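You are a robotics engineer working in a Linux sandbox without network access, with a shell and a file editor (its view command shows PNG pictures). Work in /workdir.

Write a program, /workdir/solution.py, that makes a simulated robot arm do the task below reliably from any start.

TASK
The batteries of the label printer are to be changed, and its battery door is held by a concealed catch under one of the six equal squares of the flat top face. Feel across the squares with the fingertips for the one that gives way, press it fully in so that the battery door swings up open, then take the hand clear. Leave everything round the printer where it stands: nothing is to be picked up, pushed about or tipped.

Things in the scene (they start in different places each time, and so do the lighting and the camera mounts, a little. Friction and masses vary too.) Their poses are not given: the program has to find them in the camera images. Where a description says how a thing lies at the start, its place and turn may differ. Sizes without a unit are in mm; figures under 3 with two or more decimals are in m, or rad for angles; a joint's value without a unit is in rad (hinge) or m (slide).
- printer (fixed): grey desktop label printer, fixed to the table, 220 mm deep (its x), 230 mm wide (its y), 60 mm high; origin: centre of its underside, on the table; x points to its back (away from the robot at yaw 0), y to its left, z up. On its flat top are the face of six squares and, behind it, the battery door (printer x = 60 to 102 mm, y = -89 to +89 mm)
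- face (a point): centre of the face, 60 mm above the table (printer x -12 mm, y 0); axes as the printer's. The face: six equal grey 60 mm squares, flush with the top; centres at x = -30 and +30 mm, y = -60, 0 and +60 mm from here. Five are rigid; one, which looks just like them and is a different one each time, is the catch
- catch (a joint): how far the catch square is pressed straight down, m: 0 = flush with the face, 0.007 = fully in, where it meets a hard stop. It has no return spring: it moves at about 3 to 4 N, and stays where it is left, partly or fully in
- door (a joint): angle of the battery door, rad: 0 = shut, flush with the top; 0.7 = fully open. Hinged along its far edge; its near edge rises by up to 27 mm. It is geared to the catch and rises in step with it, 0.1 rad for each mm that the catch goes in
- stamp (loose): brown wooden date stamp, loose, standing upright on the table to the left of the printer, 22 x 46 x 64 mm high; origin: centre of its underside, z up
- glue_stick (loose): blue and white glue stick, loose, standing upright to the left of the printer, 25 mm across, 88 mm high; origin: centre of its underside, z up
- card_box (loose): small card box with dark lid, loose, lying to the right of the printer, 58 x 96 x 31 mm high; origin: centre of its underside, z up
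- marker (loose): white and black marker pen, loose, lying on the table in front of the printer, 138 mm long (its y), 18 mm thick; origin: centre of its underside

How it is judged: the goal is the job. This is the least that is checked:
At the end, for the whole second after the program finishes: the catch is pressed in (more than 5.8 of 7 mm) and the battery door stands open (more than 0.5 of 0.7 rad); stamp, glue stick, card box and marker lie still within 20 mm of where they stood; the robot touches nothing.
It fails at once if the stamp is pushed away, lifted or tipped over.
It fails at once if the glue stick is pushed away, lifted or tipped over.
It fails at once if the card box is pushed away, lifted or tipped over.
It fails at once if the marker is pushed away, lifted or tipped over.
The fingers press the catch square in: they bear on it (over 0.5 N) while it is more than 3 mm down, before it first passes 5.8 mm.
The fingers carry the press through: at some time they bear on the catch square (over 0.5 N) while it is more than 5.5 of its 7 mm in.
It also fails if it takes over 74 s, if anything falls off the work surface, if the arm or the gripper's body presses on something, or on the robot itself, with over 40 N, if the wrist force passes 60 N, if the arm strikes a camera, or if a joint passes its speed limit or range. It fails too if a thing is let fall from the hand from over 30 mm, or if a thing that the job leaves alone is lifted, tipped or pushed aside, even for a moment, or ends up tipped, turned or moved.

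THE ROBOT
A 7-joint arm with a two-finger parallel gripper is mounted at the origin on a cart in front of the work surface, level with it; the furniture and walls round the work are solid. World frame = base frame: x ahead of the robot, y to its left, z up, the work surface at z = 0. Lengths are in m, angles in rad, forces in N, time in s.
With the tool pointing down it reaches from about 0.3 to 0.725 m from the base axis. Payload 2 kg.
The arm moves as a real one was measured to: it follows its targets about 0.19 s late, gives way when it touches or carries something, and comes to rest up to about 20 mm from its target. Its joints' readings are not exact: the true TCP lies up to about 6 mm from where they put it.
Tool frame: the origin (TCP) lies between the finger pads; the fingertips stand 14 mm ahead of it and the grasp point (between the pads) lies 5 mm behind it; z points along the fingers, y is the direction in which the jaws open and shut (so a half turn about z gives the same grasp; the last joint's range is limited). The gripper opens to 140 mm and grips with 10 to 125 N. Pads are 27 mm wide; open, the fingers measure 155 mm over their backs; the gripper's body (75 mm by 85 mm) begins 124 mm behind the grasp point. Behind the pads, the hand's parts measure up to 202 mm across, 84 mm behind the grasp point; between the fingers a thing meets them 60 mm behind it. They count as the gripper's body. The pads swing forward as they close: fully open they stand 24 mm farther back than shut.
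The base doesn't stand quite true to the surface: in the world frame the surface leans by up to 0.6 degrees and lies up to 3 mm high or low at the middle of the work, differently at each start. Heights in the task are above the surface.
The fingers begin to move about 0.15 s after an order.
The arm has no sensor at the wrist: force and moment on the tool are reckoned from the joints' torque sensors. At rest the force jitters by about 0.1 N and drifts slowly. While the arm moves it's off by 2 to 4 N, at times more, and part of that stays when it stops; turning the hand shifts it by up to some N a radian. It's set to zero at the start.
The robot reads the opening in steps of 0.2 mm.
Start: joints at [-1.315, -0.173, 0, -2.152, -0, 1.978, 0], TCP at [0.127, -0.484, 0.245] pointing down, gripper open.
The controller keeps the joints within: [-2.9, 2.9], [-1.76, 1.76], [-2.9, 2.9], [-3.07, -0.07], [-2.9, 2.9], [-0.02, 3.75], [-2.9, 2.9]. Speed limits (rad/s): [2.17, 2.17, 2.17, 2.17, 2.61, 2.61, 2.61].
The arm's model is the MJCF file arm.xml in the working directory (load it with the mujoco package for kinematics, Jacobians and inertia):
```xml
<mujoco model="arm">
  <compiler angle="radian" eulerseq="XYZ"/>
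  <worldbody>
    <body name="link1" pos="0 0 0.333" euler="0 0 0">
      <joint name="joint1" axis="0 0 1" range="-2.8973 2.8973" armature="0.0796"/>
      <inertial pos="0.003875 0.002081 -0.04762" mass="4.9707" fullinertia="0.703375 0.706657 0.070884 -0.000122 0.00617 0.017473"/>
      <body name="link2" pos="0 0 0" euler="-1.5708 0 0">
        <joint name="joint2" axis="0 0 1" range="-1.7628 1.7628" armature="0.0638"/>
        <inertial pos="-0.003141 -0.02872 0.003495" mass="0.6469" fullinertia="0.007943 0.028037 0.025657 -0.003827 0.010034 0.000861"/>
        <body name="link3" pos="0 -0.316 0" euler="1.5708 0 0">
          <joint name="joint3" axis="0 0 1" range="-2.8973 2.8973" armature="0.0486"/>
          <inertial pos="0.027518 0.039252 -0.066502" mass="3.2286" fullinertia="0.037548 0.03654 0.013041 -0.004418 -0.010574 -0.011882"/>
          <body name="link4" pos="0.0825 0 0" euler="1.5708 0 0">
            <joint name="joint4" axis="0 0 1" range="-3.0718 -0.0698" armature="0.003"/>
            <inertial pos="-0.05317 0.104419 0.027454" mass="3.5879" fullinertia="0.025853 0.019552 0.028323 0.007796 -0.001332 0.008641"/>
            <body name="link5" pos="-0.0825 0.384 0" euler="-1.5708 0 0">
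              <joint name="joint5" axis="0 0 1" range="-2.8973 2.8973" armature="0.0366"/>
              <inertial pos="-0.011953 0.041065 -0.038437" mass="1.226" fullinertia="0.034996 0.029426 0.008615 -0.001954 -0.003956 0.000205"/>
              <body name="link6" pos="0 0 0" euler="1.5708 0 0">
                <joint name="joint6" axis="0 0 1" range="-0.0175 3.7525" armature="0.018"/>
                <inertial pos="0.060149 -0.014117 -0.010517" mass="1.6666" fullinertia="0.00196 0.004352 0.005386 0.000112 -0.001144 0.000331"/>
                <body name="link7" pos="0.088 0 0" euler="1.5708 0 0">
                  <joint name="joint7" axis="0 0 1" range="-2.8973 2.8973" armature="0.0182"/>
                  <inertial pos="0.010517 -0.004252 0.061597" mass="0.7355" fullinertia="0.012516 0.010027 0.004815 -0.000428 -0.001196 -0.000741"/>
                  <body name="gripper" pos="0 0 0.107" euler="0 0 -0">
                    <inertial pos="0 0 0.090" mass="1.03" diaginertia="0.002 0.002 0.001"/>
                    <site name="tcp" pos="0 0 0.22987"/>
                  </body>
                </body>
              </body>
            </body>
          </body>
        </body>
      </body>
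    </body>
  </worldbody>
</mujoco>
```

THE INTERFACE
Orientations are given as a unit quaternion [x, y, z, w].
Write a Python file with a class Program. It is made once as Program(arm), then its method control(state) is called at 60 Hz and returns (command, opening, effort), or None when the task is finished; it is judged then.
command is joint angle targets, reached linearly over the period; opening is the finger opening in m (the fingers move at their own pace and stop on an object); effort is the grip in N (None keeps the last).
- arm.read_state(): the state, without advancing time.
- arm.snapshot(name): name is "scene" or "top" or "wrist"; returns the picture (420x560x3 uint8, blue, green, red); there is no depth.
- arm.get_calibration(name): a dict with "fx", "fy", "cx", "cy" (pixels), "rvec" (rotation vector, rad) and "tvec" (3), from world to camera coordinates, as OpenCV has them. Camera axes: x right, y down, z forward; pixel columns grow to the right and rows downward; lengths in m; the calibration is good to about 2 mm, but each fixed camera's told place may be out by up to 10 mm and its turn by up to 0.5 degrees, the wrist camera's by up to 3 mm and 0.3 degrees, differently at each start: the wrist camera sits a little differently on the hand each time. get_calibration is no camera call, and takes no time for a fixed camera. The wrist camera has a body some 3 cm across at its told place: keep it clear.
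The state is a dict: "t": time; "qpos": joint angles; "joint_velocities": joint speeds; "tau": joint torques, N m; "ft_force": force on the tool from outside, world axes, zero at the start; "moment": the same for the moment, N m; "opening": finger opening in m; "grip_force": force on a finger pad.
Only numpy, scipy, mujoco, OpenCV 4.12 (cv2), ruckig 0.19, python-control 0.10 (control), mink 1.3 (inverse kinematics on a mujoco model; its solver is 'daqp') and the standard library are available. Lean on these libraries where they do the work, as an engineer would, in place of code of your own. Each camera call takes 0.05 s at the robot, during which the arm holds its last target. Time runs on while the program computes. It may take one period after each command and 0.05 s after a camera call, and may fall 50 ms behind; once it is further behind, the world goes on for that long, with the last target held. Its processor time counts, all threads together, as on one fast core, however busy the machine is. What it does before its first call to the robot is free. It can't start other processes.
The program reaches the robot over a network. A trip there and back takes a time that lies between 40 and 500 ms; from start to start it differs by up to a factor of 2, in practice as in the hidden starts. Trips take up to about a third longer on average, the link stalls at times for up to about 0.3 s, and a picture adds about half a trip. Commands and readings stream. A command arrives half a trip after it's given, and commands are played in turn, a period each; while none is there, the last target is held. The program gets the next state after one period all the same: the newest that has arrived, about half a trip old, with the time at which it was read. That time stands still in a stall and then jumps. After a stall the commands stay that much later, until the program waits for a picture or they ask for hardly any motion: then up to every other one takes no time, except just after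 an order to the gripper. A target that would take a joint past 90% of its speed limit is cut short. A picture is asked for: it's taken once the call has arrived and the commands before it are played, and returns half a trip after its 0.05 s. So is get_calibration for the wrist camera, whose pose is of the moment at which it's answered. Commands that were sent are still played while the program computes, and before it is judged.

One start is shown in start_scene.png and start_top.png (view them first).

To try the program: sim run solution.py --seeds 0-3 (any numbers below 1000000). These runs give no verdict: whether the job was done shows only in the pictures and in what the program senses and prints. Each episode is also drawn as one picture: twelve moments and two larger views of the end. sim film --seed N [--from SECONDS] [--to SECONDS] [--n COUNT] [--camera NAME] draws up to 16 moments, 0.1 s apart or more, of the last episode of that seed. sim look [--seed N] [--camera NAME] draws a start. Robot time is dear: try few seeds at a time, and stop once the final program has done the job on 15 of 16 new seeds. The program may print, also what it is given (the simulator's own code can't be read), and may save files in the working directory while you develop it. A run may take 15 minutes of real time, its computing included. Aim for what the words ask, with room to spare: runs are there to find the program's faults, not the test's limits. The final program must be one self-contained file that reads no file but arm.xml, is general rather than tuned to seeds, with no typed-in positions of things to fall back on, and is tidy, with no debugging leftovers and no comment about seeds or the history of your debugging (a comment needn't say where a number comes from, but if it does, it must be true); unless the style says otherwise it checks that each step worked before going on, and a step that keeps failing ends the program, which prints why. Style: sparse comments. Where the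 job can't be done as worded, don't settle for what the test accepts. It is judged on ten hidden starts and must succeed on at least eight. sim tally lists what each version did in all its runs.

View /workdir/start_scene.png

View /workdir/start_top.png

```bash
cd /workdir; ls -la; sim --help; sim run --help; sim look --help; sim film --help; nproc
```

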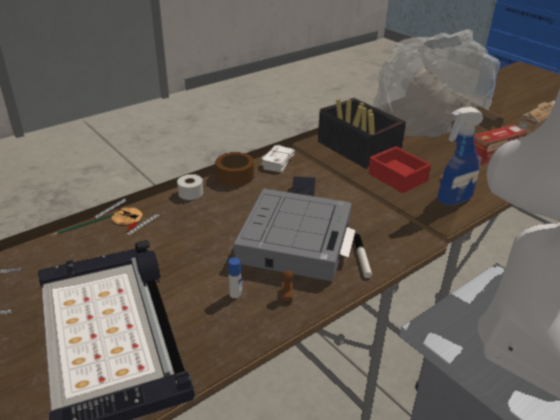

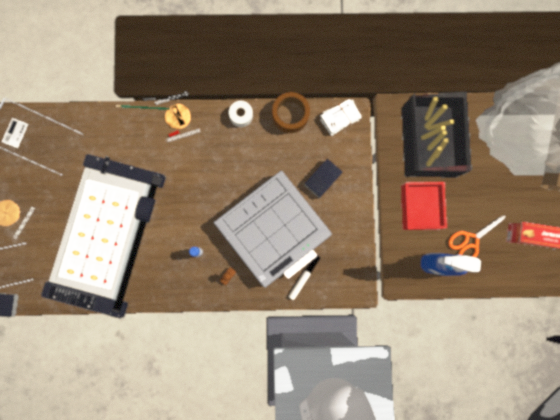

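```text
total 624
drwxr-xr-x  3 agent agent   4096 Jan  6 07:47 .
drwxr-xr-x 23 root  root    4096 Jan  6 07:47 ..
-rw-r--r--  1 agent agent   2537 Jan  1  1970 arm.xml
drwxr-xr-x  2 agent agent   4096 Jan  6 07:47 pics
-rw-r--r--  1 agent agent 268395 Jan  1  1970 start_scene.png
-rw-r--r--  1 agent agent 350045 Jan  1  1970 start_top.png
usage: sim [-h] {run,look,film,tally} ...

positional arguments:
  {run,look,film,tally}

options:
  -h, --help            show this help message and exit
usage: sim run [-h] [--seeds SEEDS] [--film] program

positional arguments:
  program

options:
  -h, --help     show this help message and exit
  --seeds SEEDS
  --film
usage: sim look [-h] [--seed SEED] [--camera CAMERA]

options:
  -h, --help       show this help message and exit
  --seed SEED
  --camera CAMERA
usage: sim film [-h] [--seed SEED] [--from START] [--to STOP] [--n N]
                [--camera CAMERA]

options:
  -h, --help       show this help message and exit
  --seed SEED
  --from START
  --to STOP
  --n N
  --camera CAMERA
4
```

```bash
cd /workdir; for s in 1 2 3 4 5 6; do sim look --seed $s --camera top; done; sim look --seed 1 --camera wrist; sim look --seed 1; ls pics; sim tally
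```

```text
picture: /workdir/pics/look_1.png
picture: /workdir/pics/look_2.png
picture: /workdir/pics/look_3.png
picture: /workdir/pics/look_4.png
picture: /workdir/pics/look_5.png
picture: /workdir/pics/look_6.png
picture: /workdir/pics/look_7.png
picture: /workdir/pics/look_8.png
look_1.png
look_2.png
look_3.png
look_4.png
look_5.png
look_6.png
look_7.png
look_8.png
no runs yet
```

```bash
cd /workdir; python -c "
import cv2,numpy as np
I=[cv2.imread(f'pics/look_{i}.png') for i in range(1,9)]
print([i.shape for i in I])
I=[cv2.resize(i,(560,420)) for i in I]+[np.zeros((420,560,3),np.uint8)]
cv2.imwrite('/tmp/m.png',np.vstack([np.hstack(I[k:k+3]) for k in (0,3,6)]))"
```

View /tmp/m.png

```text
[(420, 560, 3), (420, 560, 3), (420, 560, 3), (420, 560, 3), (420, 560, 3), (420, 560, 3), (420, 560, 3), (420, 560, 3)]
```

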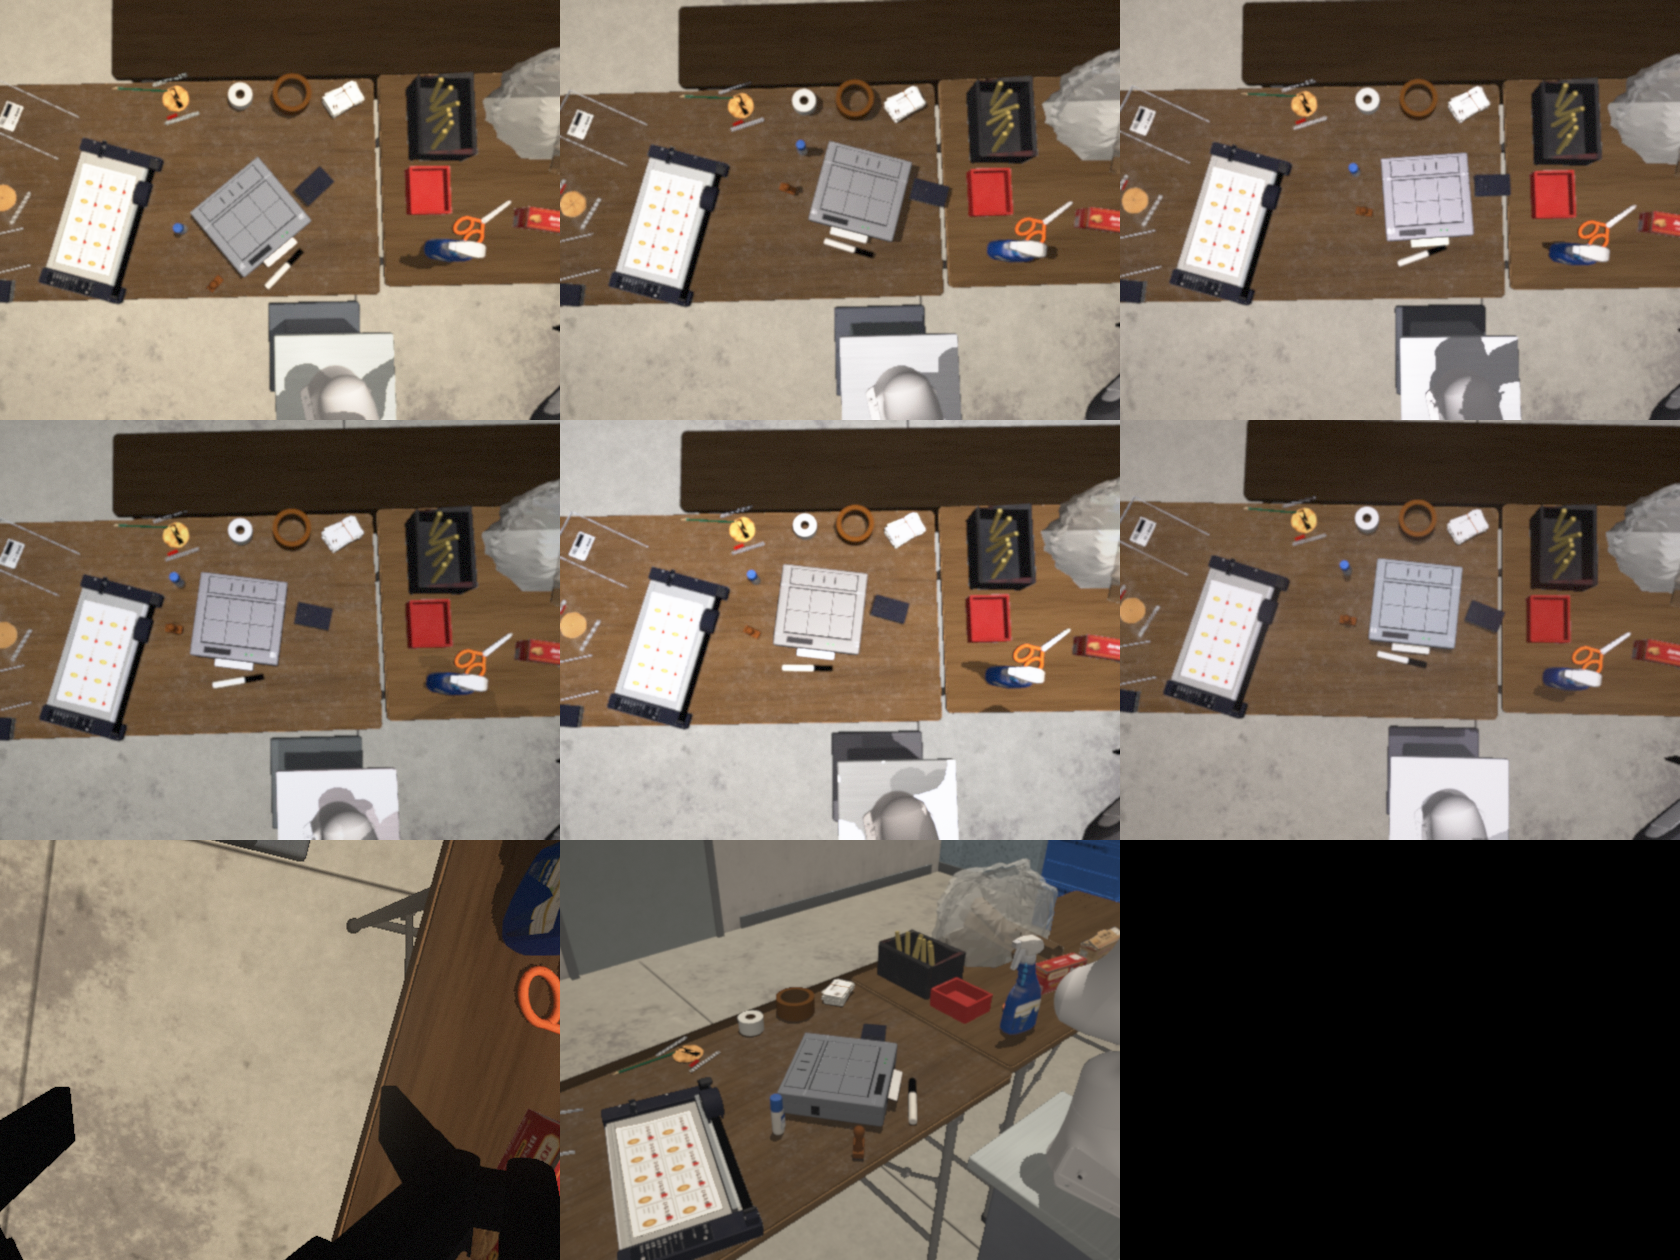

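```bash
cd /workdir; mkdir -p dev data; cat > dev/grab.py <<'E'
import numpy as np, pickle, time, os
class Program:
    def __init__(s, arm):
        d={'st':arm.read_state()}
        for n in ('top','scene','wrist'):
            d[n]=(arm.snapshot(n),arm.get_calibration(n)); print(n,d[n][1],arm.read_state()['t'])
        print(d['st'])
        pickle.dump(d,open('data/g%d.pkl'%len(os.listdir('data')),'wb'))
    def control(s,st): return None
E
time sim run dev/grab.py --seeds 0-1; ls data pics
```

```text
seed 0: ran (2.03 s)
  peaks (forces smoothed over 0.04 s; joint_speed as a share of its limit): {'wrist_N': 0.05, 'joint_speed': 0.0}
  printed:
    top {'fx': 504.665006325119, 'fy': 504.665006325119, 'cx': 274.642615095846, 'cy': 206.58642410825408, 'rvec': array([ 2.16569497, -2.16654425,  0.10826939]), 'tvec': array([0.17630134, 0.52528165, 1.33022626])} 0.1583
    scene {'fx': 554.4011473265224, 'fy': 554.4011473265224, 'cx': 277.32925599477363, 'cy': 206.33595472671576, 'rvec': array([ 1.00079461, -2.27117687,  1.15954357]), 'tvec': array([0.4287498 , 0.19568007, 1.05869983])} 0.3833
    wrist {'fx': 459.74191089301974, 'fy': 459.74191089301974, 'cx': 274.87602068250555, 'cy': 212.104855570255, 'rvec': array([-2.90944703, -0.37402032, -0.03893682]), 'tvec': array([-0.01981523, -0.51372432,  0.35369285])} 0.6833
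    {'t': 0.0, 'qpos': array([-1.31500657e+00, -1.68374492e-01,  1.24644825e-05, -2.15199129e+00,
           -1.46691139e-07,  1.97842361e+00,  1.22309358e-05]), 'joint_velocities': array([-1.28687028e-03, -6.72959106e-04, -1.30590384e-03, -4.94731457e-04,
            7.27463836e-04,  2.12593572e-03, -4.28725612e-05]), 'tau': array([ -0.0855116 , -26.25129798,  -0.19251259,  24.41852424,
             0.64215429,   2.70619582,   0.05891884]), 'ft_force': array([0., 0., 0.]), 'moment': array([-0.00171657, -0.00111034, -0.002582  ]), 'grip_force': 0.0, 'opening': 0.139986}
seed 1: ran (2.07 s)
  peaks (forces smoothed over 0.04 s; joint_speed as a share of its limit): {'wrist_N': 0.08, 'joint_speed': 0.0}
  printed:
    top {'fx': 504.665006325119, 'fy': 504.665006325119, 'cx': 274.642615095846, 'cy': 206.58642410825408, 'rvec': array([ 2.16593646, -2.2074397 ,  0.08249709]), 'tvec': array([0.17299888, 0.48409144, 1.33803886])} 0.1583
    scene {'fx': 554.4011473265224, 'fy': 554.4011473265224, 'cx': 277.32925599477363, 'cy': 206.33595472671576, 'rvec': array([ 1.06490948, -2.24311691,  1.16470819]), 'tvec': array([0.47377442, 0.21761596, 1.04632   ])} 0.3833
    wrist {'fx': 459.74191089301974, 'fy': 459.74191089301974, 'cx': 274.87602068250555, 'cy': 212.104855570255, 'rvec': array([-2.90943838, -0.37401885, -0.03893848]), 'tvec': array([-0.01981543, -0.51372674,  0.35369362])} 0.7167
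    {'t': 0.0, 'qpos': array([-1.31499874e+00, -1.68378299e-01,  1.45560431e-06, -2.15200254e+00,
            2.05083912e-06,  1.97844528e+00, -3.27955199e-06]), 'joint_velocities': array([-0.00096011,  0.00018778,  0.00168746,  0.0008527 ,  0.00073912,
            0.00079997,  0.00072563]), 'tau': array([  0.16887054, -26.3055154 ,   0.12139601,  24.46260326,
             0.70018375,   2.71766148,   0.05722262]), 'ft_force': array([0., 0., 0.]), 'moment': array([ 0.00254794, -0.00582958,  0.00172474]), 'grip_force': 0.0, 'opening': 0.139986}
2 run
data:
g0.pkl
g1.pkl

pics:
look_1.png
look_2.png
look_3.png
look_4.png
look_5.png
look_6.png
look_7.png
look_8.png

real	0m3.919s
user	0m0.023s
sys	0m0.010s
```

```bash
cd /workdir; cat > dev/a.py <<'E'
import numpy as np,pickle,cv2,mujoco
np.set_printoptions(precision=4,suppress=True)
m=mujoco.MjModel.from_xml_path('arm.xml');D=mujoco.MjData(m)
out=[]
for i in (0,1):
    d=pickle.load(open(f'data/g{i}.pkl','rb'))
    D.qpos[:]=d['st']['qpos'];mujoco.mj_forward(m,D);p=D.site_xpos[0];R=D.site_xmat[0].reshape(3,3)
    print(p,R)
    for n in ('top','scene','wrist'):
        c=d[n][1];Rc=cv2.Rodrigues(c['rvec'])[0];pc=-Rc.T@c['tvec'];print(n,pc)
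    print(R.T@(pc-p),R.T@Rc.T)
    im,c=d['top']
    X,Y=np.meshgrid(np.arange(.85,.15,-.001),np.arange(.45,-.55,-.001),indexing='ij')
    P=np.stack([X,Y,0*X+.06],-1)@cv2.Rodrigues(c['rvec'])[0].T+c['tvec']
    out.append(cv2.remap(im,(P[...,0]/P[...,2]*c['fx']+c['cx']).astype('f4'),(P[...,1]/P[...,2]*c['fy']+c['cy']).astype('f4'),cv2.INTER_CUBIC))
    # bottle top
    if i==0:
        A=[];b=[]
        for n,uv in(('top',(468,264)),('scene',(467,110))):
            c=d[n][1];Rc=cv2.Rodrigues(c['rvec'])[0];o=-Rc.T@c['tvec'];r=Rc.T@[(uv[0]-c['cx'])/c['fx'],(uv[1]-c['cy'])/c['fy'],1];r/=np.linalg.norm(r)
            M=np.eye(3)-np.outer(r,r);A.append(M);b.append(M@o)
        print('bottle',np.linalg.lstsq(np.vstack(A),np.hstack(b),rcond=None)[0])
cv2.imwrite('/tmp/m.png',np.vstack(out))
E
python dev/a.py
```

View /tmp/m.png

```text
[ 0.1264 -0.4832  0.2425] [[ 0.253  -0.9675 -0.0013]
 [-0.9674 -0.253   0.005 ]
 [-0.0052 -0.     -1.    ]]
top [0.3904 0.1699 1.3687]
scene [-0.2677  0.8285  0.78  ]
wrist [ 0.1278 -0.4099  0.4529]
[-0.0717 -0.0199 -0.2099] [[ 0.0001  0.977   0.2132]
 [-1.      0.0001  0.0003]
 [ 0.0003 -0.2132  0.977 ]]
bottle [ 0.3481 -0.2534  0.2351]
[ 0.1264 -0.4832  0.2425] [[ 0.253  -0.9675 -0.0013]
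 [-0.9675 -0.253   0.005 ]
 [-0.0052 -0.     -1.    ]]
top [0.3845 0.1706 1.3782]
scene [-0.2919  0.8042  0.7817]
wrist [ 0.1278 -0.4099  0.4528]
[-0.0717 -0.0199 -0.2099] [[ 0.0001  0.977   0.2132]
 [-1.      0.0001  0.0003]
 [ 0.0003 -0.2132  0.977 ]]
```

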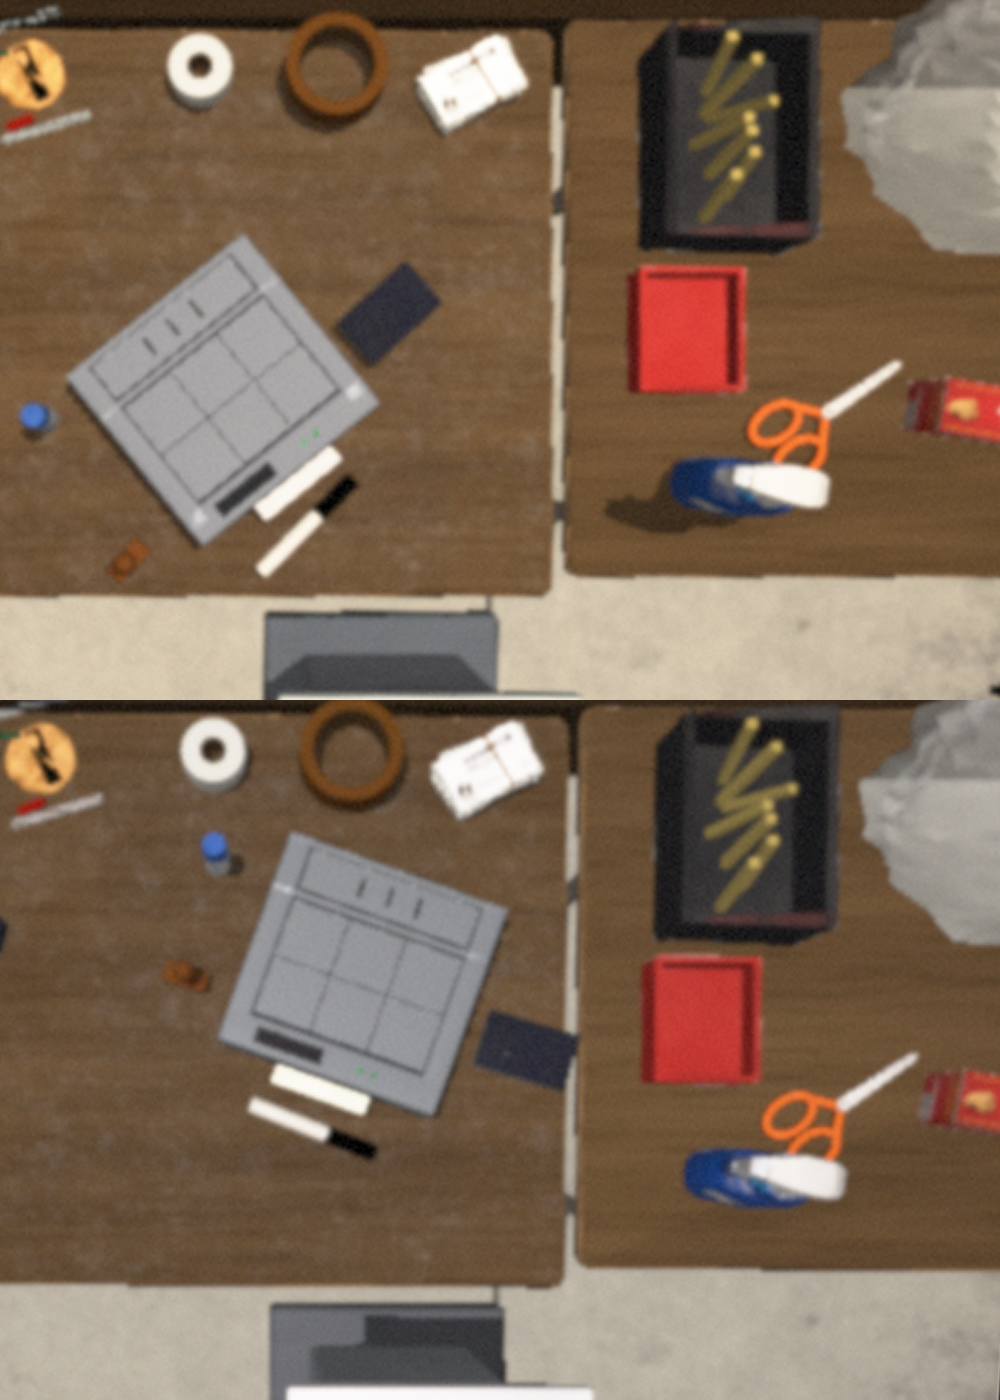

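```bash
cd /workdir; cat > dev/vis.py <<'E'
import numpy as np, cv2
TOP=0.06
def rot2(a): return np.array([[np.cos(a),-np.sin(a)],[np.sin(a),np.cos(a)]])
def project(c,P):
    Q=P@cv2.Rodrigues(np.asarray(c['rvec'],float))[0].T+np.ravel(c['tvec'])
    return (Q[...,:2]/Q[...,2:]*[c['fx'],c['fy']]+[c['cx'],c['cy']]).astype('f4')
def sample(im,c,P): return cv2.remap(im,project(c,P),None,cv2.INTER_LINEAR)
def grid(xs,ys,z=0):
    X,Y=np.meshgrid(xs,ys,indexing='ij');return np.stack([X,Y,0*X+z],-1)
def world(pose,P):
    Q=P+pose[:3];Q[...,:2]=P[...,:2]@rot2(pose[3]).T+pose[:2];return Q
def coarse(im,c):
    g=im.min(2).astype('f4');s=.004
    xs=np.arange(.15,.9,s);ys=np.arange(-.5,.55,s)
    I=sample(cv2.GaussianBlur(g,(0,0),.7),c,grid(xs,ys,TOP))
    n=45;G=grid(np.arange(-n,n+1)*s,np.arange(-n,n+1)*s)[...,:2];res=[]
    for a in np.radians(np.arange(-45,45,3)):
        L=np.abs(G@rot2(a));d=np.maximum(L[...,0]-.11,L[...,1]-.115)
        T=np.clip(.5-d/s,0,1).astype('f4')
        r=cv2.matchTemplate(I,T,cv2.TM_CCOEFF_NORMED,mask=(d<.02).astype('f4'))
        r=np.nan_to_num(r,posinf=0)
        i,j=np.unravel_index(r.argmax(),r.shape);res.append((r[i,j],xs[i+n],ys[j+n],TOP,a))
    return max(res)
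E
cat > dev/probe.py <<'E'
import numpy as np, pickle, time, os, mujoco, cv2
from scipy.spatial.transform import Rotation as Ro
exec(open('/workdir/dev/vis.py').read())
def down(a): return np.array([[np.cos(a),np.sin(a),0],[np.sin(a),-np.cos(a),0],[0,0,-1]])
class Program:
    def __init__(s, arm):
        s.m=mujoco.MjModel.from_xml_path('arm.xml');s.d=mujoco.MjData(s.m);s.arm=arm
        s.st=arm.read_state();s.q=s.st['qpos'].copy();s.log=[];s.im={};s.g=s.run()
        s.p,R=s.fk(s.q);s.a=np.arctan2(R[1,0],R[0,0])
    def fk(s,q):
        s.d.qpos[:]=q;mujoco.mj_kinematics(s.m,s.d);mujoco.mj_comPos(s.m,s.d);return s.d.site_xpos[0].copy(),s.d.site_xmat[0].reshape(3,3).copy()
    def ik(s):
        J=np.zeros((6,7))
        for _ in range(2):
            p,R=s.fk(s.q);mujoco.mj_jacSite(s.m,s.d,J[:3],J[3:],0);J[:,2]=0
            s.q=s.q+J.T@np.linalg.solve(J@J.T+1e-5*np.eye(6),np.r_[s.p-p,Ro.from_matrix(down(s.a)@R.T).as_rotvec()])
    def move(s,p,a,T,lin=False):
        p0,a0=s.p.copy(),s.a;n=int(T*60)
        for k in range(1,n+1):
            u=k/n;u=u if lin else u**3*(10-15*u+6*u*u);s.p=p0+(np.array(p)-p0)*u;s.a=a0+(a-a0)*u;s.ik();yield
    def wait(s,T):
        for _ in range(int(T*60)):yield
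    def snap(s,k,n): s.im[k]=(s.arm.snapshot(n),s.arm.get_calibration(n))
    def run(s):
        s.snap('top','top');r=coarse(*s.im['top']);print(r);pose=np.array(r[1:]);s.im['pose']=pose
        W=lambda *p:world(pose,np.array(p,float))
        yield from s.move([s.p[0],s.p[1],.36],s.a,1)
        L=W(.065,0,.19)
        yield from s.move([L[0],L[1],.36],pose[3],2.5)
        yield from s.move(L,pose[3],1);yield from s.wait(1)
        s.snap('w0','wrist')
        yield from s.move(W(-.042,-.06,.045),pose[3],2)
        for k,(x,y) in enumerate([(-.042,-.06),(-.042,0),(-.042,.06),(.018,.06),(.018,0),(.018,-.06)]):
            yield from s.move(W(x,y,.045),pose[3],1);yield from s.wait(.8)
            f0=s.st['ft_force'][2]
            while s.st['ft_force'][2]-f0<12 and s.p[2]>.03:
                s.p[2]-=.015/60;s.ik();yield
            yield from s.wait(1)
            s.snap('p%d'%k,'wrist')
            yield from s.move(W(x,y,.045),pose[3],1)
        yield from s.move(L,pose[3],1.5);yield from s.wait(1)
        s.snap('w1','wrist');s.snap('scene1','scene')
    def control(s,st):
        s.st=st
        try: next(s.g)
        except StopIteration:
            pickle.dump((s.log,s.im),open('data/p%d.pkl'%len(os.listdir('data')),'wb'));return None
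        s.log.append(np.r_[st['t'],s.p,s.fk(st['qpos'])[0],st['ft_force'],s.q,st['qpos'],st['opening']])
        return s.q,0.,40
E
python -c "
import pickle,time;exec(open('dev/vis.py').read())
for i in (0,1):
  t=time.time();print(coarse(*pickle.load(open(f'data/g{i}.pkl','rb'))['top']),time.time()-t)
import matplotlib"
```

```text
(np.float32(0.7664292), np.float64(0.4580000000000003), np.float64(0.22400000000000064), 0.06, np.float64(0.6806784082777885)) 0.1959395408630371
(np.float32(0.71136373), np.float64(0.5820000000000004), np.float64(0.08800000000000052), 0.06, np.float64(-0.3665191429188092)) 0.19177460670471191
```

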